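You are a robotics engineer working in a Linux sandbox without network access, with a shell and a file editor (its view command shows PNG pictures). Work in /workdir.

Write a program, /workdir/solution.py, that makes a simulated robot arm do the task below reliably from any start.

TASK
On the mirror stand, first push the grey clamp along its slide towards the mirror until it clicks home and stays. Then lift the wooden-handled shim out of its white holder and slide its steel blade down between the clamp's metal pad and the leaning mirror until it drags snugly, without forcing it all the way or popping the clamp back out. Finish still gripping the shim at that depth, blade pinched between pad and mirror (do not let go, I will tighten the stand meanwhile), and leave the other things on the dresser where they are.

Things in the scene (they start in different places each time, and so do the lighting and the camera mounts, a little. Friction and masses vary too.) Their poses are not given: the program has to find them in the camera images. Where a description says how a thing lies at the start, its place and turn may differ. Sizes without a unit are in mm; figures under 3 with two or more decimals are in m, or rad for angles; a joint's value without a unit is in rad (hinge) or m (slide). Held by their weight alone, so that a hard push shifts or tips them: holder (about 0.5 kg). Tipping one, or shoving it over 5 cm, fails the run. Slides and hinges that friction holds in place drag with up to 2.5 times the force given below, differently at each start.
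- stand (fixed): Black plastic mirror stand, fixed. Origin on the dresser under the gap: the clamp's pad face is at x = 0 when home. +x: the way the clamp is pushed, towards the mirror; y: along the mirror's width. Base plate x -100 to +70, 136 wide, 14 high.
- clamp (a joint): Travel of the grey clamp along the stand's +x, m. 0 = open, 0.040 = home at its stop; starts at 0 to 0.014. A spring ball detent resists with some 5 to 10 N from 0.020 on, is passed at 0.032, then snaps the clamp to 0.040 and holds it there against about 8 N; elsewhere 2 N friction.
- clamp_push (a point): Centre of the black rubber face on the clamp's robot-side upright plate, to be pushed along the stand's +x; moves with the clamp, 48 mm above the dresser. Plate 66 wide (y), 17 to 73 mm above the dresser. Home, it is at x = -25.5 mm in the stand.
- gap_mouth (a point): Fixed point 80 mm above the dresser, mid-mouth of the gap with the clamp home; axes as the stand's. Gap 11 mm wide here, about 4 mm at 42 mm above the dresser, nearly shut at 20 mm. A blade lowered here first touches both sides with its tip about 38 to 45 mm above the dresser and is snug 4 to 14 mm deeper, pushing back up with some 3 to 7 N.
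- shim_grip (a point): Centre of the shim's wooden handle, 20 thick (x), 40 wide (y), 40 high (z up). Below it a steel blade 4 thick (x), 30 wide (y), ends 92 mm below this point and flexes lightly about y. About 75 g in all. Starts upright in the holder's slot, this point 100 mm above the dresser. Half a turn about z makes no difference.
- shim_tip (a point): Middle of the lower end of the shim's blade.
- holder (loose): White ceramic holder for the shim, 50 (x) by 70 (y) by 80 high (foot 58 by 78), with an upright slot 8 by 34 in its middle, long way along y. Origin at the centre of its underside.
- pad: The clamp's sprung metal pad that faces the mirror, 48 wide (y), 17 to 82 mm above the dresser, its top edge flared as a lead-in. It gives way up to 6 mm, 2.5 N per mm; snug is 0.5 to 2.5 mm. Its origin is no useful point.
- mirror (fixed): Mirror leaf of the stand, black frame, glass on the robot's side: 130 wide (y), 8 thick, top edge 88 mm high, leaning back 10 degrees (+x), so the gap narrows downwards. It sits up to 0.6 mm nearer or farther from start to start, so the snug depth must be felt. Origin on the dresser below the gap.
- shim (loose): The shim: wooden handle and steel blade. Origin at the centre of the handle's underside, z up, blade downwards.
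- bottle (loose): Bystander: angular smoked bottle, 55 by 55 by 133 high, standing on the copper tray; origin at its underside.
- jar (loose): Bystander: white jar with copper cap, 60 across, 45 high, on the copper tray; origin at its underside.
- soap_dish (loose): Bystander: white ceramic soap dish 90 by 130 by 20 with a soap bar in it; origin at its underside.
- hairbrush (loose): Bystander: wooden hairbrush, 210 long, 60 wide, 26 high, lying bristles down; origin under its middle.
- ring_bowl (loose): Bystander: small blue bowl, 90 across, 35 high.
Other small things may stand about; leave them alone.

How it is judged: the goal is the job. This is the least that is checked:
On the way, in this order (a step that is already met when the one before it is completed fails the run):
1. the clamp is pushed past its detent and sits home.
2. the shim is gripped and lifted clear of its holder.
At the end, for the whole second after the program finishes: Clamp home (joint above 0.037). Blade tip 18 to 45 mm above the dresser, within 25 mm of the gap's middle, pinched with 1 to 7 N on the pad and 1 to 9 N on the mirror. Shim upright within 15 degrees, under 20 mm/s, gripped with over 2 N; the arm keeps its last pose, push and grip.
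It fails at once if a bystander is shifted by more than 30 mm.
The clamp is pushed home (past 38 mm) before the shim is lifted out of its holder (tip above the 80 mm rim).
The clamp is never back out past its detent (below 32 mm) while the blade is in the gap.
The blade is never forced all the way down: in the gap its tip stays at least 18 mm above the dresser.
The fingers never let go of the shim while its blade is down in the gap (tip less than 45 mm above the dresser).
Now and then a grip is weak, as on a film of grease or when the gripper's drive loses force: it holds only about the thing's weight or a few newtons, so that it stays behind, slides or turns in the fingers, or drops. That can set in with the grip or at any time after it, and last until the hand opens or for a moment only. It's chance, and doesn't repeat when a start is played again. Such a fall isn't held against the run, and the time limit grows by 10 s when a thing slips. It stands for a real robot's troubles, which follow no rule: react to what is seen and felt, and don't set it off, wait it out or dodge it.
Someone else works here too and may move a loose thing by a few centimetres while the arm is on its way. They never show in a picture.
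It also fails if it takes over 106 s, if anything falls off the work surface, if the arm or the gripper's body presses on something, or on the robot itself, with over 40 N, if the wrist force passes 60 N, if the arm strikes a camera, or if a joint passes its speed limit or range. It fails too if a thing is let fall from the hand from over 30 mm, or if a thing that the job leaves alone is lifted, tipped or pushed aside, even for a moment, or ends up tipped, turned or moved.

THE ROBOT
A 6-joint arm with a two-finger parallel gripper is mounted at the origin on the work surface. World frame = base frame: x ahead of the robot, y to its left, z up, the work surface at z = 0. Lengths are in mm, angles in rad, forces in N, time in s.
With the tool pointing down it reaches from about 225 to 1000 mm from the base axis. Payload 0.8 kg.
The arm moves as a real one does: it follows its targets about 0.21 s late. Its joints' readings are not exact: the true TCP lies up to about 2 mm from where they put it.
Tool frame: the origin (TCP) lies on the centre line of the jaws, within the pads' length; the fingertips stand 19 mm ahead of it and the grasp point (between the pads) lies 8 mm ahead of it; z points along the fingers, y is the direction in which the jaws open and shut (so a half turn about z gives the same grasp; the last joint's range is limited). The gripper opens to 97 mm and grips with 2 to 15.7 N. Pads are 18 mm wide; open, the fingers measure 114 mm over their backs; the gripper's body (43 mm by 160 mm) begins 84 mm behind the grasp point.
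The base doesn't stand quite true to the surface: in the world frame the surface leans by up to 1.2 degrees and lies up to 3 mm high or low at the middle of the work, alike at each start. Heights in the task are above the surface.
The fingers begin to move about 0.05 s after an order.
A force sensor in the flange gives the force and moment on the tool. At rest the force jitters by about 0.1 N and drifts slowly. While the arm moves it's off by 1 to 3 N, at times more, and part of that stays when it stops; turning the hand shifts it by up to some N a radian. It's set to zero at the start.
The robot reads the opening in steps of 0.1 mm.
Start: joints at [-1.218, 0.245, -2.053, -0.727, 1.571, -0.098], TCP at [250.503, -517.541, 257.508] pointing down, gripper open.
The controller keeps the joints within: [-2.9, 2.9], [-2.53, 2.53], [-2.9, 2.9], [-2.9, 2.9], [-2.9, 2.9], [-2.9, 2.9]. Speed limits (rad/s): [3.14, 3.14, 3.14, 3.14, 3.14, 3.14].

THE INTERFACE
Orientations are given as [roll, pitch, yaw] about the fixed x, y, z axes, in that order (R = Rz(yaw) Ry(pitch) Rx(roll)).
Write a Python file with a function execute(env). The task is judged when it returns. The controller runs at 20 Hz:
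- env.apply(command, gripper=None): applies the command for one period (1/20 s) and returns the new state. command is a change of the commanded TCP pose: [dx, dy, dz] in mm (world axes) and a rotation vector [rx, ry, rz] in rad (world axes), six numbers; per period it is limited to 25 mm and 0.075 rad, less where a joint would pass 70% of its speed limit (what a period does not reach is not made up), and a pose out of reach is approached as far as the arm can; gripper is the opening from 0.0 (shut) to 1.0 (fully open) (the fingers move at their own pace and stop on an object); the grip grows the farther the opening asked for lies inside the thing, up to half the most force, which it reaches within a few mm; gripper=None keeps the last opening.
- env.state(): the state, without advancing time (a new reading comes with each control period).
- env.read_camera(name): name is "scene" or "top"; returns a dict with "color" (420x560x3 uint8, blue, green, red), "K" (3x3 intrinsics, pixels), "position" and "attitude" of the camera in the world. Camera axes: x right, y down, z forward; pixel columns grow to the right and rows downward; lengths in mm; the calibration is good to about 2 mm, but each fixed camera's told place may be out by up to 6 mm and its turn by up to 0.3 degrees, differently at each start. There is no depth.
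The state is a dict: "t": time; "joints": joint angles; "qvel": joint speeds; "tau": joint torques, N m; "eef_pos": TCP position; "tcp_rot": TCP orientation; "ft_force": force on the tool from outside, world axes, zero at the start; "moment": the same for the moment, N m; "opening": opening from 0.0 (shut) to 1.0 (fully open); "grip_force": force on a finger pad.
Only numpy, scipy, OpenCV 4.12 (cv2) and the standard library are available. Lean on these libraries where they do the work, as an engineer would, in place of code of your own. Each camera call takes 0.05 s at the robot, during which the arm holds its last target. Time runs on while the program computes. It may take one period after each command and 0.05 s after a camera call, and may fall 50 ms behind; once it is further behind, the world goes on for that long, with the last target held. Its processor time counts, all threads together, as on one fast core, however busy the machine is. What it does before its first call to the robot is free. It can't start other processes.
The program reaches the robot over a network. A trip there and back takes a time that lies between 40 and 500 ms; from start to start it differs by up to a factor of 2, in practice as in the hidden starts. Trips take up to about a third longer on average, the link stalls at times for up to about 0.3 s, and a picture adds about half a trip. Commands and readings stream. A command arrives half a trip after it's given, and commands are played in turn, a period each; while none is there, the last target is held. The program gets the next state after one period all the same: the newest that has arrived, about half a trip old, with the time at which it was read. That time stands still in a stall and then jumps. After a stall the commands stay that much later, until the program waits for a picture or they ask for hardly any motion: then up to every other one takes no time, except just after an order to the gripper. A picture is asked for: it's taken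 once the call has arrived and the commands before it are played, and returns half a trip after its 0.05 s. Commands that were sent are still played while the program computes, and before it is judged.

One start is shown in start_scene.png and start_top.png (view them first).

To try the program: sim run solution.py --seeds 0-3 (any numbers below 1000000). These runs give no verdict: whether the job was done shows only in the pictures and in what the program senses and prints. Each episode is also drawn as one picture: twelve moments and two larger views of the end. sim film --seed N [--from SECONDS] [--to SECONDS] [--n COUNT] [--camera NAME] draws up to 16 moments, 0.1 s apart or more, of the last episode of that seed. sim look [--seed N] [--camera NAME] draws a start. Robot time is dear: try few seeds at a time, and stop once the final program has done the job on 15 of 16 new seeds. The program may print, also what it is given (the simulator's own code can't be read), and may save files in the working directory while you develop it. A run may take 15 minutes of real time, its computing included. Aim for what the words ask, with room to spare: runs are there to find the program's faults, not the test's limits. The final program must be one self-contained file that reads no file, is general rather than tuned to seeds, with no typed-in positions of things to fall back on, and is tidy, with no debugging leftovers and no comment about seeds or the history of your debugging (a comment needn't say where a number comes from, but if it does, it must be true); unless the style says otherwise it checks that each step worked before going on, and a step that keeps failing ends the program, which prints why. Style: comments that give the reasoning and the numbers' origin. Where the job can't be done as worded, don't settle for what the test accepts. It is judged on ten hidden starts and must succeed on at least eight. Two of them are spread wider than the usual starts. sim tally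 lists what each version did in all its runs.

View /workdir/start_scene.png

View /workdir/start_top.png

```bash
cd /workdir; ls -la; sim --help; nproc; python3 -c "import scipy,numpy;print(scipy.__version__,numpy.__version__)"
```

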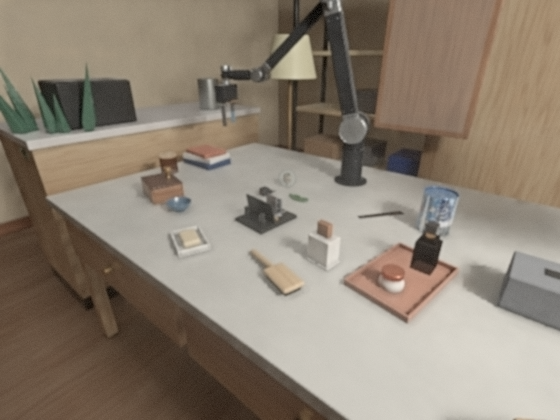

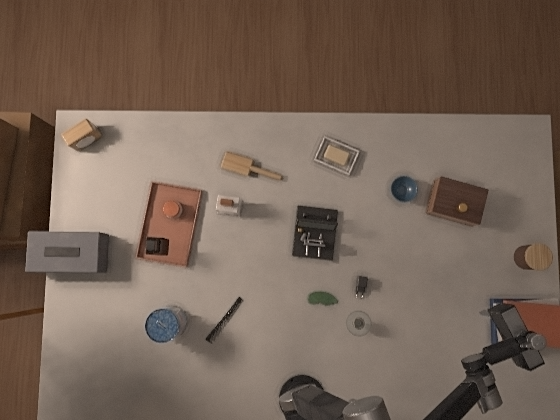

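```text
total 584
drwxr-xr-x  3 agent agent   4096 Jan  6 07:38 .
drwxr-xr-x 23 root  root    4096 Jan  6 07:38 ..
drwxr-xr-x  2 agent agent   4096 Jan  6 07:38 pics
-rw-r--r--  1 agent agent 296451 Jan  1  1970 start_scene.png
-rw-r--r--  1 agent agent 286640 Jan  1  1970 start_top.png
usage: sim [-h] {run,look,film,tally} ...

positional arguments:
  {run,look,film,tally}

options:
  -h, --help            show this help message and exit
4
1.16.1 2.3.5
```

```bash
cd /workdir; for c in run look film tally; do sim $c --help; done; ls pics; for s in 0 1 2 3; do sim look --seed $s; done; ls pics
```

```text
usage: sim run [-h] [--seeds SEEDS] [--film] program

positional arguments:
  program

options:
  -h, --help     show this help message and exit
  --seeds SEEDS
  --film
usage: sim look [-h] [--seed SEED] [--camera CAMERA]

options:
  -h, --help       show this help message and exit
  --seed SEED
  --camera CAMERA
usage: sim film [-h] [--seed SEED] [--from START] [--to STOP] [--n N]
                [--camera CAMERA]

options:
  -h, --help       show this help message and exit
  --seed SEED
  --from START
  --to STOP
  --n N
  --camera CAMERA
usage: sim tally [-h] [program]

positional arguments:
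  program

options:
  -h, --help  show this help message and exit
picture: /workdir/pics/look_1.png
picture: /workdir/pics/look_2.png
picture: /workdir/pics/look_3.png
picture: /workdir/pics/look_4.png
look_1.png
look_2.png
look_3.png
look_4.png
```

View /workdir/pics/look_1.png

View /workdir/pics/look_2.png

```bash
cd /workdir; python3 -c "
import cv2
for i in range(1,5): print(cv2.imread(f'pics/look_{i}.png').shape)"
```

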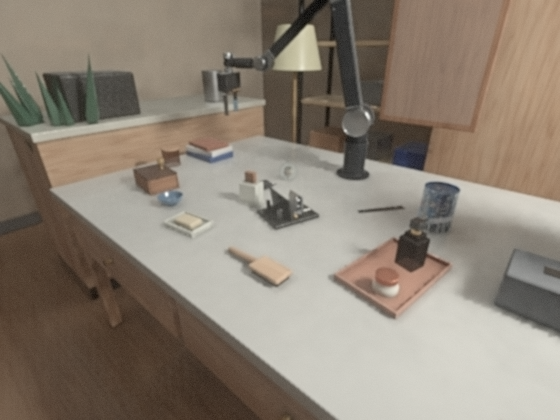

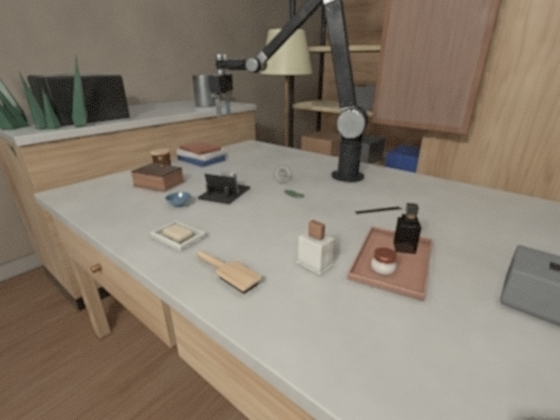

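```text
(420, 560, 3)
(420, 560, 3)
(420, 560, 3)
(420, 560, 3)
```

```bash
cd /workdir; mkdir -p data; cat > cap.py <<'E'
import numpy as np, pickle, time, os
def execute(env):
    out={'scene':[], 'top':[]}
    s0=env.state(); print(s0)
    for i in range(4):
        for n in out:
            out[n].append(env.read_camera(n)); 
        print(env.state()['t'])
    for n in out: print(n,{k:v for k,v in out[n][0].items() if k!='color'})
    out['state']=s0
    pickle.dump(out,open('/workdir/data/cap_%d.pkl'%(time.time()*1000),'wb'))
E
time sim run cap.py --seeds 0-1; ls data pics
```

```text
seed 0: ran (4.98 s)
  peaks (forces smoothed over 0.04 s; joint_speed as a share of its limit): {'wrist_N': 0.03, 'joint_speed': 0.0}
  printed:
    {'t': 0.0, 'joints': array([-1.21839968,  0.24578969, -2.05319775, -0.72615533,  1.57080065,
           -0.09841047]), 'qvel': array([ 0.0004526 , -0.0002947 , -0.00100893, -0.00080697, -0.00143996,
            0.00015803]), 'tau': array([-6.11144564e-02, -1.35281498e+01,  1.01109054e+01, -1.50194502e+00,
           -2.08217466e-03,  3.04306072e-03]), 'eef_pos': array([ 250.34407578, -517.10880562,  256.74543319]), 'tcp_rot': array([-3.14138833e+00,  2.02550323e-03, -1.11998901e+00]), 'ft_force': array([0., 0., 0.]), 'moment': array([-8.50271696e-05, -1.19635944e-03,  7.23690267e-04]), 'grip_force': 0.0, 'opening': 0.9995443247721624}
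    0.7833
    1.6583
    2.575
    3.55
    scene {'K': array([[310.52282299,   0.        , 285.81529265],
           [  0.        , 310.52282299, 208.07983354],
           [  0.        ,   0.        ,   1.        ]]), 'position': array([1211.19547366,  622.43663676,  503.64506009]), 'attitude': array([-2.04189155, -0.0153974 ,  2.2723661 ])}
    top {'K': array([[492.72606847,   0.        , 279.51041218],
           [  0.        , 492.72606847, 213.17814486],
           [  0.        ,   0.        ,   1.        ]]), 'position': array([ 430.62458668,   59.62963492, 1621.71204552]), 'attitude': array([-3.04581995,  0.00771868, -1.57814285])}
seed 1: ran (5.51 s)
  peaks (forces smoothed over 0.04 s; joint_speed as a share of its limit): {'wrist_N': 0.03, 'joint_speed': 0.0}
  printed:
    {'t': 0.0, 'joints': array([-1.21839481,  0.24579415, -2.05320454, -0.72616018,  1.57080203,
           -0.09839758]), 'qvel': array([-0.00014445,  0.00012618, -0.00088159, -0.00048357,  0.00022145,
            0.00091138]), 'tau': array([-5.94698541e-02, -1.35380947e+01,  1.01146590e+01, -1.50081874e+00,
            6.29835257e-03,  7.07188654e-03]), 'eef_pos': array([ 250.34609402, -517.10545374,  256.74051847]), 'tcp_rot': array([-3.14138635e+00,  2.03175201e-03, -1.11999703e+00]), 'ft_force': array([0., 0., 0.]), 'moment': array([0.01386649, 0.00924379, 0.00522504]), 'grip_force': 0.0, 'opening': 0.9995443247721624}
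    0.9083
    2.0083
    3.0
    4.0583
    scene {'K': array([[310.52282299,   0.        , 285.81529265],
           [  0.        , 310.52282299, 208.07983354],
           [  0.        ,   0.        ,   1.        ]]), 'position': array([1214.39360671,  599.08935749,  466.62307537]), 'attitude': array([-2.01766534, -0.01366698,  2.24225691])}
    top {'K': array([[492.72606847,   0.        , 279.51041218],
           [  0.        , 492.72606847, 213.17814486],
           [  0.        ,   0.        ,   1.        ]]), 'position': array([ 412.23190574,   69.69318105, 1643.51452168]), 'attitude': array([-3.04013582,  0.0115457 , -1.59123793])}
2 run
data:
cap_1799221135007.pkl
cap_1799221135315.pkl

pics:
look_1.png
look_2.png
look_3.png
look_4.png

real	0m5.725s
user	0m0.031s
sys	0m0.000s
```

```bash
cd /workdir; sim run cap.py --seeds 2-11 | grep -E "seed|K'" | cut -c1-100 | grep seed; ls data pics; cat > viz.py <<'E'
import pickle,glob,numpy as np,cv2
fs=sorted(glob.glob('data/cap_*.pkl'))
ims=[]
for f in fs:
    d=pickle.load(open(f,'rb'))
    t=np.mean([c['color'] for c in d['top']],0); s=np.mean([c['color'] for c in d['scene']],0)
    print(f,d['top'][0]['position'].round(),d['scene'][0]['position'].round(),np.std([c['color'] for c in d['top']],0).mean(),np.std([c['color'] for c in d['scene']],0).mean(), np.abs(d['top'][0]['position']-d['top'][1]['position']).max())
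    ims.append(t[110:400,100:500].astype(np.uint8))
cv2.imwrite('pics/all_top.png',np.vstack([np.hstack(ims[i:i+4]) for i in range(0,12,4)]))
E
python3 viz.py
```

View /workdir/pics/all_top.png

```text
seed 2: ran (5.59 s)
seed 3: ran (5.54 s)
seed 4: ran (4.53 s)
seed 5: ran (5.45 s)
seed 6: ran (5.63 s)
seed 7: ran (4.93 s)
seed 8: ran (6.12 s)
seed 9: ran (4.66 s)
seed 10: ran (5.77 s)
seed 11: ran (6.2 s)
data:
cap_1799221135007.pkl
cap_1799221135315.pkl
cap_1799221155391.pkl
cap_1799221155414.pkl
cap_1799221155444.pkl
cap_1799221156017.pkl
cap_1799221162429.pkl
cap_1799221162878.pkl
cap_1799221162972.pkl
cap_1799221163365.pkl
cap_1799221168741.pkl
cap_1799221169413.pkl

pics:
look_1.png
look_2.png
look_3.png
look_4.png
data/cap_1799221135007.pkl [ 431.   60. 1622.] [1211.  622.  504.] 1.2721843324396205 1.354400101347467 0.0
data/cap_1799221135315.pkl [ 412.   70. 1644.] [1214.  599.  467.] 1.348407820932935 1.3538925660824317 0.0
data/cap_1799221155391.pkl [ 415.   57. 1644.] [1226.  638.  491.] 1.2819852630302135 1.3190693310328447 0.0
data/cap_1799221155414.pkl [ 423.   86. 1651.] [1230.  630.  489.] 1.3211249211873315 1.3324742158990412 0.0
data/cap_1799221155444.pkl [ 438.   70. 1649.] [1230.  613.  491.] 1.3036287064780723 1.3522573851741422 0.0
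data/cap_1799221156017.pkl [ 424.   81. 1633.] [1218.  610.  491.] 1.3345497766089758 1.2865817179983943 0.0
data/cap_1799221162429.pkl [ 411.   61. 1626.] [1204.  607.  466.] 1.304759903877632 1.3227279891292092 0.0
data/cap_1799221162878.pkl [ 451.   55. 1635.] [1213.  615.  497.] 1.3208627078997035 1.3682492937027761 0.0
data/cap_1799221162972.pkl [ 423.   69. 1648.] [1219.  630.  476.] 1.3225709646612724 1.7836134071490102 0.0
data/cap_1799221163365.pkl [ 444.   78. 1640.] [1243.  621.  465.] 1.2827283385199493 1.8665528626949717 0.0
data/cap_1799221168741.pkl [ 450.   62. 1652.] [1215.  628.  488.] 1.3149852796948658 1.3448738522171693 0.0
data/cap_1799221169413.pkl [ 420.   62. 1653.] [1206.  639.  489.] 1.2744060258503778 1.248373338884908 0.0
```

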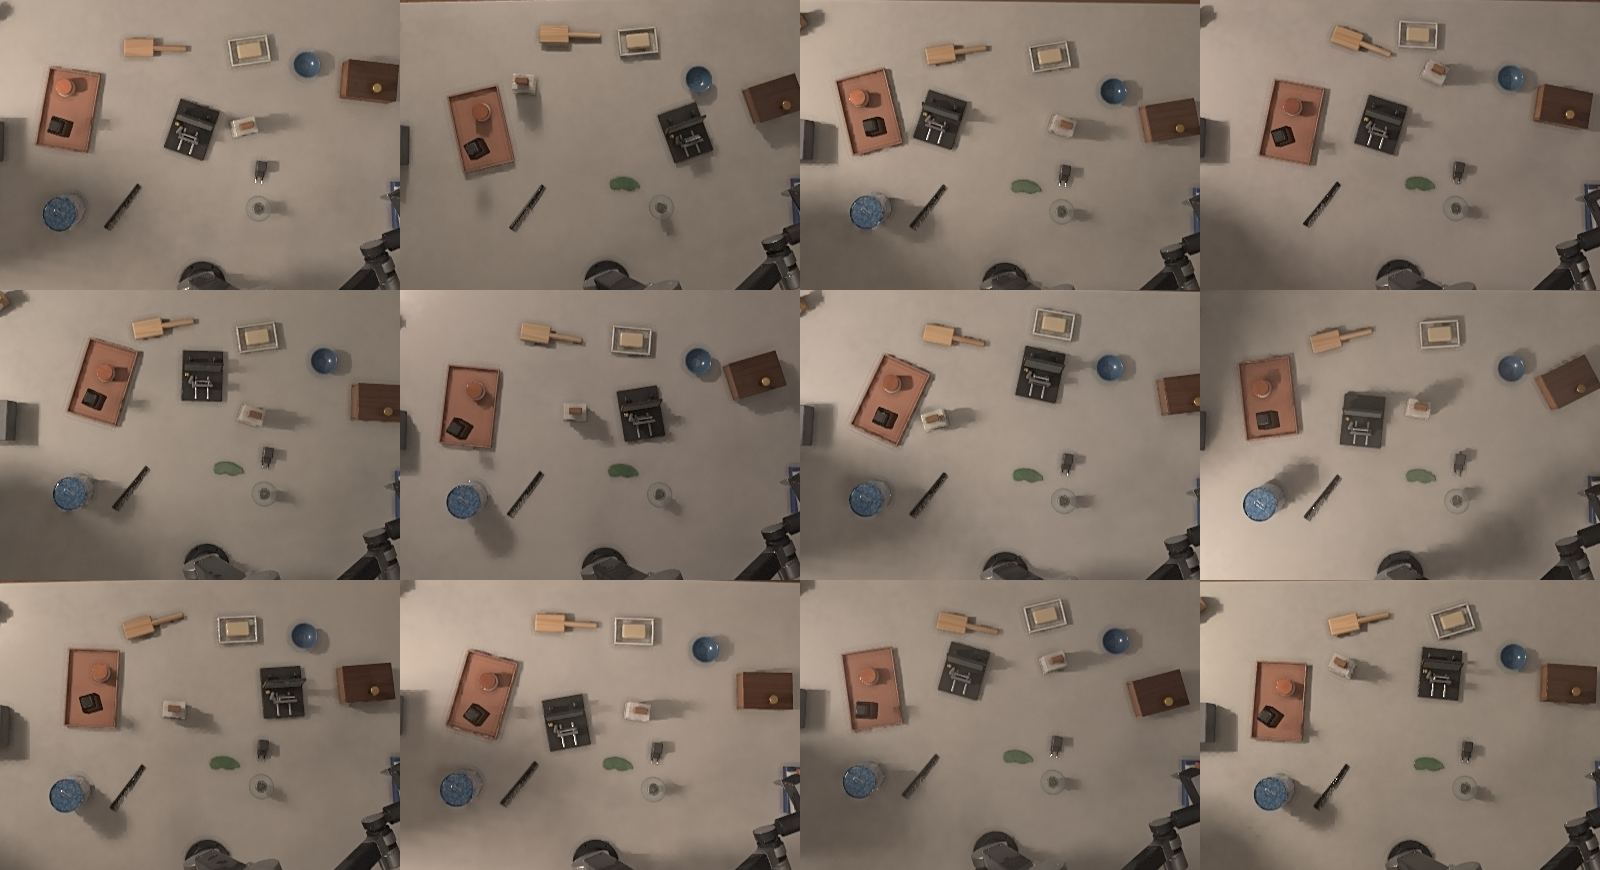

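```bash
cd /workdir; cat > common.py <<'E'
import pickle,glob,numpy as np,cv2
from scipy.spatial.transform import Rotation as Rot
fs=sorted(glob.glob('data/cap_*.pkl'))
def load(i):
    d=pickle.load(open(fs[i],'rb')); o={}
    for n in ('top','scene'):
        c=dict(d[n][0]); c['img']=np.mean([x['color'] for x in d[n]],0).astype(np.float32); c['R']=Rot.from_euler('xyz',c['attitude']).as_matrix(); o[n]=c
    return o
def proj(c,P):
    q=(np.asarray(P,float)-c['position'])@c['R']; return (q/q[...,2:])@c['K'].T[:,:2]
def back(c,uv,z):
    d=c['R']@np.linalg.solve(c['K'],[uv[0],uv[1],1]); return c['position']+d*(z-c['position'][2])/d[2]
def crop(c,P,h,k):
    u,v=proj(c,P); p=cv2.getRectSubPix(c['img'],(2*h,2*h),(round(u)-.5,round(v)-.5))
    p=255*(np.clip(p,0,255)/255)**0.7
    return np.clip(cv2.resize(p,None,fx=k,fy=k,interpolation=cv2.INTER_CUBIC),0,255).astype(np.uint8)
ST=[(192,128),(686,134),(942,120),(1381,124),(203,376),(641,413),(1040,374),(1362,420),(282,692),(566,722),(964,671),(1441,673)]
HO=[(244,126),(524,84),(1063,125),(1436,71),(252,415),(575,411),(934,419),(1418,408),(175,710),(637,710),(1054,662),(1342,665)]
def px(p): return (p[0]%400+100,p[1]%290+110)
E
python3 -c "
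from common import *
rows=[]
for i in (0,1,5,7):
    o=load(i); S=back(o['top'],px(ST[i]),30);H=back(o['top'],px(HO[i]),70);print(S,H)
    rows.append(np.hstack([crop(o['top'],S,40,5),crop(o['scene'],S,40,5),crop(o['top'],H,25,8),crop(o['scene'],H,33,6.06)]))
cv2.imwrite('pics/z.png',np.vstack(rows))
"
```

View /workdir/pics/z.png

```text
[502.7797019   31.05327627  30.        ] [ 505.99865974 -131.88321224   70.        ]
[ 468.27863681 -260.37422122   30.        ] [638.84575577 262.42558744  70.        ]
[ 503.26229663 -125.96927652   30.        ] [510.98089431  88.67432375  70.        ]
[497.76752579 124.69222408  30.        ] [536.52521446 -54.57387154  70.        ]
```

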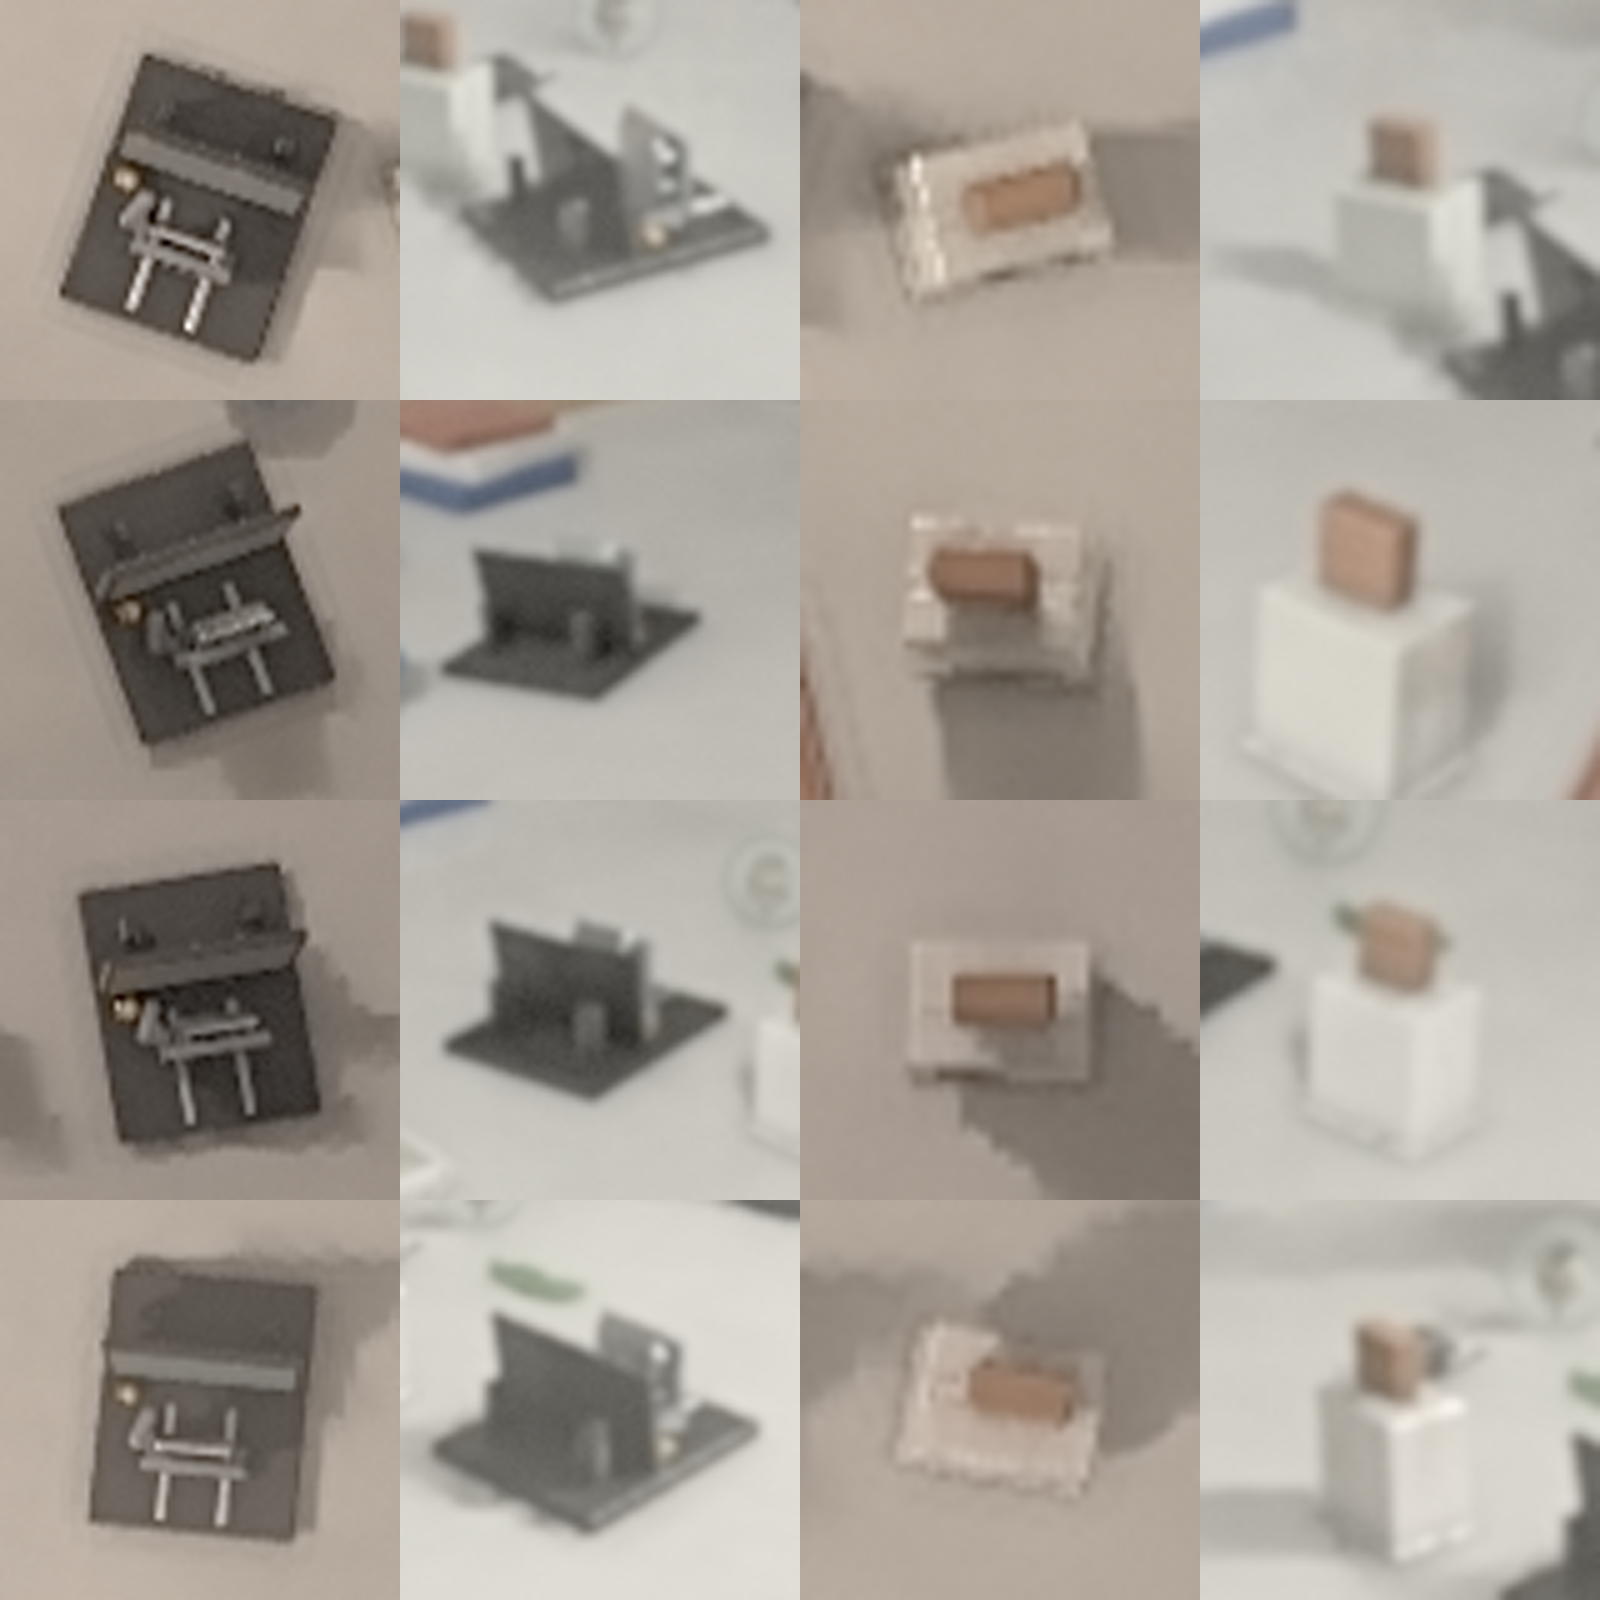

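```bash
cd /workdir; python3 -c "
from common import *
rows=[]
for i in (0,1,7,10):
    o=load(i); H=back(o['top'],px(HO[i]),70)
    r=[]
    for n in ('top','scene'):
        im=o[n]['img']+4; L=np.log(im)
        a=L[...,2]-L[...,1]; b=L[...,1]-L[...,0]
        u,v=proj(o[n],H).round().astype(int)
        print(i,n,'table',np.median(a[200:300,200:400]).round(2),np.median(b[200:300,200:400]).round(2))
        u2,v2=proj(o[n],H+[0,0,45 if n=='top' else 30]).round().astype(int); print('  handle',im[v2,u2],a[v2,u2],b[v2,u2])
        f=(a-np.median(a[200:300,200:400]))
        r.append(cv2.resize(np.clip(f*500+60,0,255).astype(np.uint8)[100:400,100:500],None,fx=1,fy=1))
        r.append(cv2.resize(np.clip(f*500+60,0,255).astype(np.uint8)[v-25:v+25,u-25:u+25],None,fx=6,fy=6,interpolation=0))
    rows.append(np.hstack(r))
cv2.imwrite('pics/z.png',np.vstack(rows))
"
```

View /workdir/pics/z.png

```text
0 top table 0.1 0.1
  handle [ 76.25 100.5  140.5 ] 0.3350501 0.2761402
0 scene table 0.01 0.05
  handle [ 78.5   92.75 112.5 ] 0.19304562 0.16680908
1 top table 0.1 0.11
  handle [ 60.    76.75 107.  ] 0.3322754 0.24620867
1 scene table 0.02 0.06
  handle [ 64.75  80.75 106.  ] 0.27208138 0.22082424
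7 top table 0.1 0.1
  handle [ 72.25  94.   129.  ] 0.31651735 0.2631626
7 scene table 0.02 0.06
  handle [101.  121.5 149. ] 0.20403194 0.18479395
10 top table 0.1 0.1
  handle [ 55.75  73.75 106.75] 0.36980867 0.27980375
10 scene table 0.03 0.05
  handle [ 94.5  112.75 141.5 ] 0.2271266 0.17657328
```

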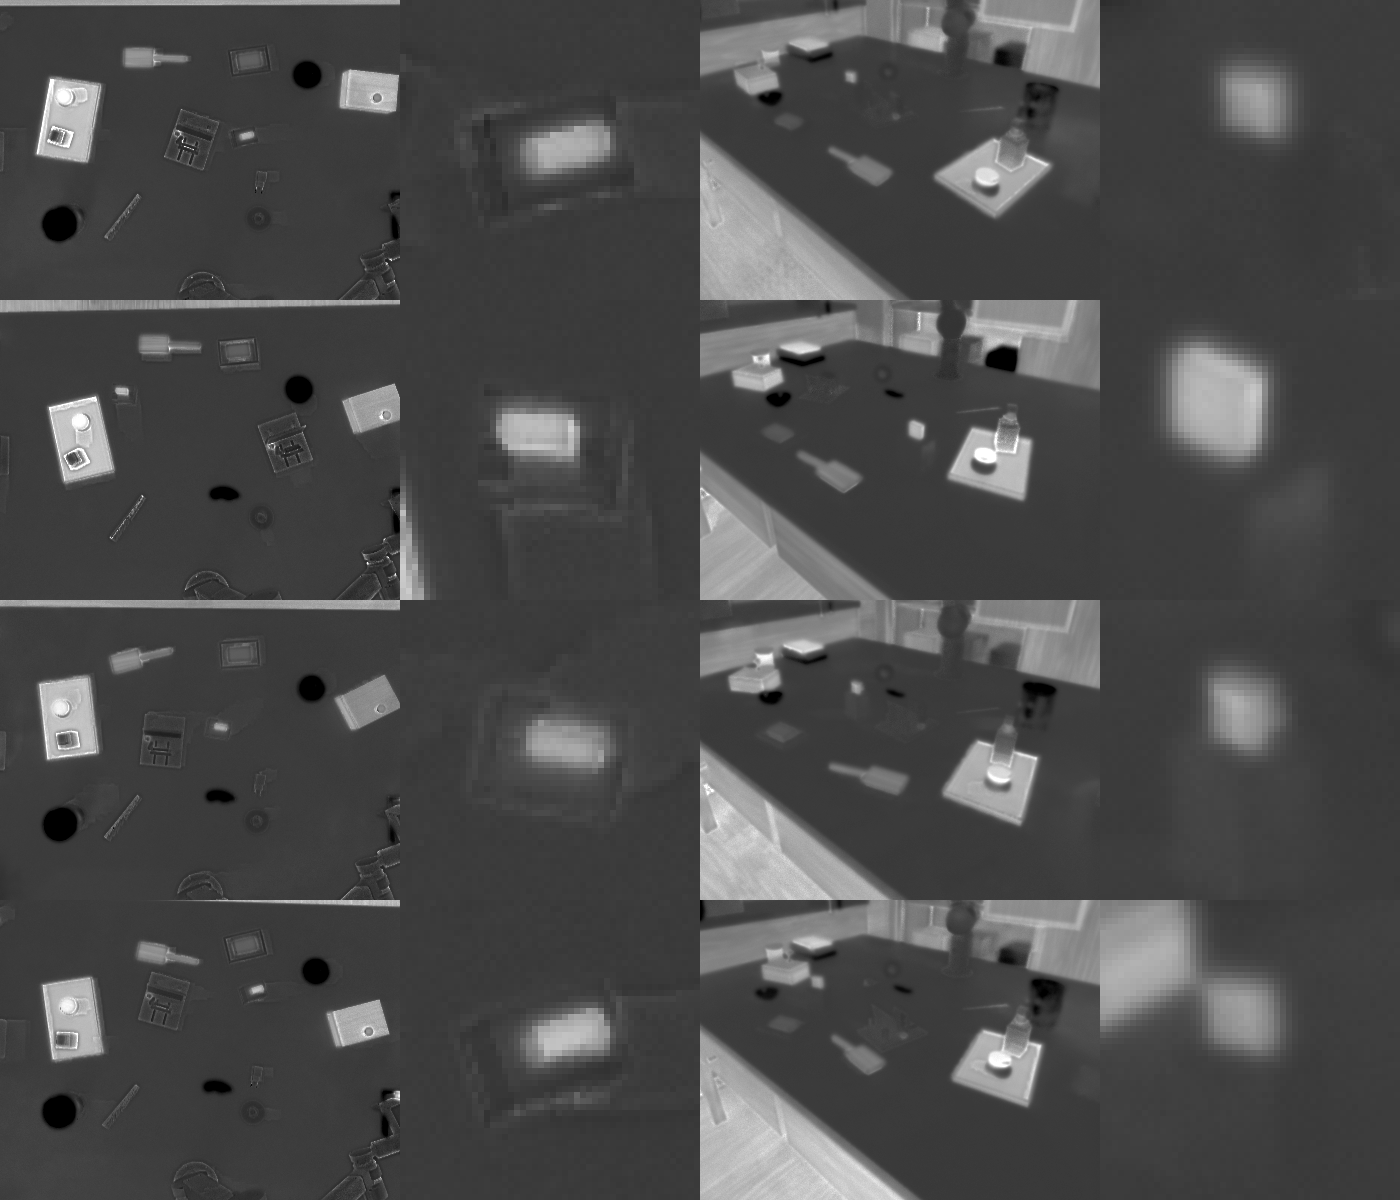

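```bash
cd /workdir; cat > vis.py <<'E'
import itertools
import cv2
import numpy as np
from scipy import ndimage, optimize, special
from scipy.spatial.transform import Rotation

PLATE = ((-100.0, 70.0), (-68.0, 68.0), (0.0, 14.0))
HANDLE = ((-10.0, 10.0), (-20.0, 20.0), (-20.0, 20.0))

def turn(yaw):
    return Rotation.from_euler("z", yaw).as_matrix()

def corners(box):
    return np.array(list(itertools.product(*box)))

class View:
    def __init__(self, shot, shift=(0, 0, 0)):
        self.bgr = shot["color"].astype(np.float32)
        self.K = np.asarray(shot["K"], float)
        self.R = Rotation.from_euler("xyz", shot["attitude"]).as_matrix()
        self.origin = np.asarray(shot["position"], float) + shift
        self.grey = self.bgr.mean(axis=2)
        self.red = np.log((self.bgr[..., 2] + 4) / (self.bgr[..., 1] + 4))
    def project(self, points):
        q = (np.asarray(points, float) - self.origin) @ self.R
        return (q / q[..., 2:]) @ self.K[:2].T
    def ray(self, pixel):
        d = self.R @ np.linalg.solve(self.K, [pixel[0], pixel[1], 1.0])
        return d / np.linalg.norm(d)
    def on_plane(self, pixel, z):
        d = self.ray(pixel)
        return self.origin + d * (z - self.origin[2]) / d[2]
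    def outline(self, points):
        uv = self.project(points)
        return uv[cv2.convexHull(uv.astype(np.float32), returnPoints=False)[:, 0]]
    def plan(self, image, z):
        x, y = np.meshgrid(np.arange(*AREA[0], CELL), np.arange(*AREA[1], CELL), indexing="ij")
        uv = self.project(np.stack([x, y, np.full_like(x, z)], -1)).astype(np.float32)
        return cv2.remap(image, uv, None, cv2.INTER_LINEAR, borderMode=cv2.BORDER_REPLICATE)

AREA = ((200.0, 900.0), (-560.0, 560.0))
CELL = 4.0

def inside(polygon, pixels):
    edge = np.roll(polygon, -1, axis=0) - polygon
    normal = np.stack([-edge[:, 1], edge[:, 0]], 1) / np.linalg.norm(edge, axis=1)[:, None]
    return (pixels @ normal.T - (polygon * normal).sum(1)).min(axis=-1)

def rect_kernel(half, yaw, reach):
    n = int(reach / CELL)
    x, y = np.meshgrid(*[np.arange(-n, n + 1) * CELL] * 2, indexing="ij")
    u, v = np.cos(yaw) * x + np.sin(yaw) * y, np.cos(yaw) * y - np.sin(yaw) * x
    return np.maximum(np.abs(u) - half[0], np.abs(v) - half[1])

def find_stand(top):
    grey = top.plan(top.grey, 7.0)
    red = top.plan(top.red, 7.0)
    table = cv2.blur(cv2.morphologyEx(grey, cv2.MORPH_CLOSE, np.ones((61, 61))), (31, 31))
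    black = np.clip((0.72 - grey / table) / 0.2, 0, 1) * (np.abs(cv2.blur(red,(3,3)) - np.median(red)) < 0.12)
    black = black.astype(np.float32)
    best = (-1,)
    for yaw in np.radians(np.arange(-90, 90, 6)):
        d = rect_kernel((85, 68), yaw, 130)
        inner, outer = (d < -2) & (d > -22), (d > 4) & (d < 20)
        core = d <= -22
        k = 0.7 * inner / inner.sum() + 0.3 * core / core.sum() - outer / outer.sum()
        score = cv2.filter2D(black, -1, k.astype(np.float32))
        i, j = np.unravel_index(score.argmax(), score.shape)
        if score[i, j] > best[0]:
            best = (score[i, j], AREA[0][0] + i * CELL, AREA[1][0] + j * CELL, yaw)
    score, x, y, yaw = best
    if x * np.cos(yaw) + y * np.sin(yaw) < 0:
        yaw -= np.sign(yaw) * np.pi
    pose = np.array([x + 15 * np.cos(yaw), y + 15 * np.sin(yaw), yaw])
    shape = lambda p: top.outline(corners(PLATE) @ turn(p[2]).T + [p[0], p[1], 0])
    for reach in (4.0, 2.0, 2.0):
        pts = edge_points(top, shape(pose), reach)
        fit = optimize.least_squares(lambda p: inside(shape(p), pts) + p[3], [*pose, 0], loss="cauchy", f_scale=0.3, x_scale=[1, 1, 0.01, 0.3])
        pose = fit.x[:3]
    return pose, score, np.median(np.abs(fit.fun)), fit.x[3]

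def edge_points(view, polygon, reach):
    steps = np.arange(-reach - 1, reach + 1.01, 0.25)
    found = []
    log = np.log(view.grey + 4)
    for a, b in zip(polygon, np.roll(polygon, -1, axis=0)):
        length = np.linalg.norm(b - a)
        if length < 10:
            continue
        along = (b - a) / length
        out = np.array([along[1], -along[0]])
        base = a + np.arange(2, length - 2)[:, None] * along
        grid = base[:, None] + steps[:, None] * out
        profile = ndimage.map_coordinates(log, [grid[..., 1], grid[..., 0]], order=1, mode="nearest")
        rise = ndimage.gaussian_filter1d(profile, 2.0, axis=1, order=1)[:, 4:-4]
        weight = np.clip(rise - 0.7 * rise.max(1, keepdims=True), 0, None) + 1e-9
        found.append(base + ((weight * steps[4:-4]).sum(1) / weight.sum(1))[:, None] * out)
    return np.vstack(found)

def fit_patch(view, shape, guess, scale, blur):
    poly = shape(guess)
    lo = np.maximum(poly.min(0) - 5, 0).astype(int); hi = np.minimum(poly.max(0) + 6, view.red.shape[::-1]).astype(int)
    px = np.stack(np.meshgrid(np.arange(lo[0], hi[0]), np.arange(lo[1], hi[1])), -1).reshape(-1, 2)
    px = px[inside(poly, px) > -3.5]
    seen = view.red[px[:, 1], px[:, 0]]
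    def misfit(p):
        return p[-2] + p[-1] * special.ndtr((inside(shape(p[:-3]), px) + p[-3]) / blur) - seen
    f = optimize.least_squares(misfit, [*guess, 0, np.percentile(seen, 20), 0.2], loss="soft_l1", f_scale=0.03, x_scale=[*scale, 0.3, 0.02, 0.02], max_nfev=20)
    return f.x, np.sqrt(np.mean(f.fun ** 2))

def find_handle(top):
    red = top.red - np.median(top.plan(top.red, 0.0))
    mask = (cv2.GaussianBlur(red, (0, 0), 0.7) > 0.11).astype(np.uint8)
    n, lab, stats, cen = cv2.connectedComponentsWithStats(mask)
    out=[]
    for i in range(1, n):
        c = top.on_plane(cen[i], 100.0)
        if not (45 < stats[i, 4] < 220 and AREA[0][0] < c[0] < AREA[0][1] and AREA[1][0] < c[1] < AREA[1][1]):
            continue
        v, u = np.nonzero(lab == i)
        ax = np.linalg.eigh(np.cov(u, v))[1][:, 0]
        d = top.on_plane(cen[i] + ax, 100.0) - c
        yaw = np.arctan(d[1] / d[0])
        shape = lambda p: top.outline(corners(HANDLE) @ turn(p[2]).T + [p[0], p[1], 100.0])
        p, rms = fit_patch(top, shape, [c[0], c[1], yaw], [1, 1, 0.03], 0.7)
        out.append((p, rms, stats[i,4]))
    return out
E
cat > t1.py <<'E'
from common import *
import vis,time
np.set_printoptions(precision=2,suppress=True,linewidth=200)
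for i in range(len(fs)):
    d=pickle.load(open(fs[i],'rb'))
    for k in (0,1):
        top=vis.View(d['top'][k]); t=time.process_time()
        p,s,r,g=vis.find_stand(top); t1=time.process_time()
        H=vis.find_handle(top)
        print(i,p[:2],'%.2f sc %.2f r %.2f g %.2f'%(np.degrees(p[2]),s,r,g),'t %.2f %.2f'%(t1-t,time.process_time()-t1),[(h[0]*[1,1,57.3,1,1,1],round(h[1],3),int(h[2])) for h in H])
E
python3 t1.py
```

```text
0 [514.13  27.76] -19.52 sc 0.84 r 0.12 g -0.15 t 0.09 0.02 [(array([ 506.83, -135.47,   11.48,   -0.14,    0.11,    0.2 ]), np.float64(0.02), 90)]
0 [514.12  27.75] -19.56 sc 0.84 r 0.13 g -0.16 t 0.09 0.01 [(array([ 506.82, -135.41,   13.15,   -0.13,    0.11,    0.21]), np.float64(0.02), 88)]
1 [ 489.64 -256.2 ] 18.07 sc 0.90 r 0.11 g -0.42 t 0.08 0.01 [(array([644.79, 265.95,  -6.89,  -0.37,   0.12,   0.23]), np.float64(0.024), 106)]
1 [ 489.81 -256.19] 18.01 sc 0.90 r 0.12 g -0.43 t 0.08 0.01 [(array([644.77, 266.05,  -6.73,  -0.36,   0.12,   0.23]), np.float64(0.024), 106)]
2 [547.91 222.25] -16.99 sc 0.84 r 0.12 g -0.30 t 0.08 0.02 [(array([ 515.83, -177.43,  -18.21,   -0.5 ,    0.12,    0.2 ]), np.float64(0.019), 93)]
2 [547.89 222.25] -16.98 sc 0.84 r 0.12 g -0.30 t 0.08 0.02 [(array([ 515.8 , -177.4 ,  -18.06,   -0.48,    0.12,    0.2 ]), np.float64(0.019), 90)]
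3 [531.44  61.49] -16.44 sc 0.86 r 0.10 g -0.18 t 0.08 0.01 [(array([ 690.19, -114.01,  -23.92,   -0.28,    0.12,    0.21]), np.float64(0.02), 104)]
3 [531.46  61.47] -16.43 sc 0.87 r 0.11 g -0.18 t 0.08 0.01 [(array([ 690.09, -114.04,  -24.13,   -0.27,    0.12,    0.21]), np.float64(0.02), 105)]
4 [640.25  21.72] -0.40 sc 0.89 r 0.11 g -0.29 t 0.08 0.01 [(array([ 495.33, -142.78,  -14.63,   -0.49,    0.12,    0.19]), np.float64(0.018), 83)]
4 [640.26  21.76] -0.40 sc 0.89 r 0.11 g -0.28 t 0.08 0.01 [(array([ 495.36, -142.83,  -14.77,   -0.47,    0.12,    0.19]), np.float64(0.018), 83)]
5 [ 518.7  -124.71] 8.12 sc 0.84 r 0.11 g -0.34 t 0.09 0.03 [(array([754.74, 211.04, -12.23,   5.63,   0.1 ,   0.12]), np.float64(0.02), 51), (array([510.45,  88.26,  -2.04,  -0.12,   0.11,   0.2 ]), np.float64(0.02), 84)]
5 [ 518.74 -124.69] 8.14 sc 0.85 r 0.12 g -0.34 t 0.08 0.01 [(array([510.45,  88.22,  -1.76,  -0.13,   0.11,   0.2 ]), np.float64(0.022), 86)]
6 [ 669.13 -105.6 ] -10.83 sc 0.86 r 0.14 g -0.31 t 0.08 0.01 [(array([492.49, 238.81,  18.4 ,  -0.42,   0.1 ,   0.2 ]), np.float64(0.019), 82)]
6 [ 669.06 -105.61] -10.84 sc 0.86 r 0.14 g -0.31 t 0.08 0.01 [(array([492.47, 238.7 ,  18.62,  -0.43,   0.1 ,   0.2 ]), np.float64(0.02), 82)]
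7 [512.39 123.46] -4.96 sc 0.81 r 0.09 g -0.07 t 0.08 0.01 [(array([539.23, -59.04,  -7.49,  -0.15,   0.12,   0.16]), np.float64(0.018), 88)]
7 [512.44 123.45] -4.97 sc 0.81 r 0.11 g -0.06 t 0.08 0.01 [(array([539.22, -59.12,  -8.13,  -0.16,   0.12,   0.16]), np.float64(0.018), 89)]
8 [ 569.12 -261.7 ] 1.82 sc 0.92 r 0.16 g -0.34 t 0.08 0.01 [(array([504.72,  96.96,  -6.7 ,  -0.28,   0.12,   0.2 ]), np.float64(0.017), 80)]
8 [ 569.12 -261.7 ] 1.83 sc 0.92 r 0.17 g -0.33 t 0.08 0.01 [(array([504.67,  97.1 ,  -6.6 ,  -0.29,   0.12,   0.2 ]), np.float64(0.017), 79)]
9 [463.66 104.93] 11.31 sc 0.89 r 0.10 g -0.17 t 0.08 0.02 [(array([ 491.18, -130.84,   -7.33,   -0.38,    0.12,    0.2 ]), np.float64(0.02), 78)]
9 [463.68 104.93] 11.28 sc 0.88 r 0.10 g -0.16 t 0.08 0.01 [(array([ 491.19, -130.83,   -7.4 ,   -0.37,    0.12,    0.2 ]), np.float64(0.019), 79)]
10 [615.65 121.89] -14.14 sc 0.88 r 0.12 g -0.14 t 0.08 0.01 [(array([ 635.58, -170.28,   14.71,   -0.38,    0.11,    0.23]), np.float64(0.025), 92)]
10 [615.58 121.9 ] -14.14 sc 0.87 r 0.11 g -0.14 t 0.08 0.01 [(array([ 635.68, -170.2 ,   15.71,   -0.39,    0.11,    0.22]), np.float64(0.025), 94)]
11 [ 625.84 -111.79] -6.37 sc 0.92 r 0.12 g -0.45 t 0.09 0.01 [(array([637.36, 214.45, -25.64,  -0.1 ,   0.11,   0.2 ]), np.float64(0.025), 98)]
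11 [ 625.84 -111.67] -6.33 sc 0.92 r 0.13 g -0.44 t 0.09 0.01 [(array([637.4 , 214.4 , -26.02,  -0.1 ,   0.11,   0.21]), np.float64(0.025), 98)]
```

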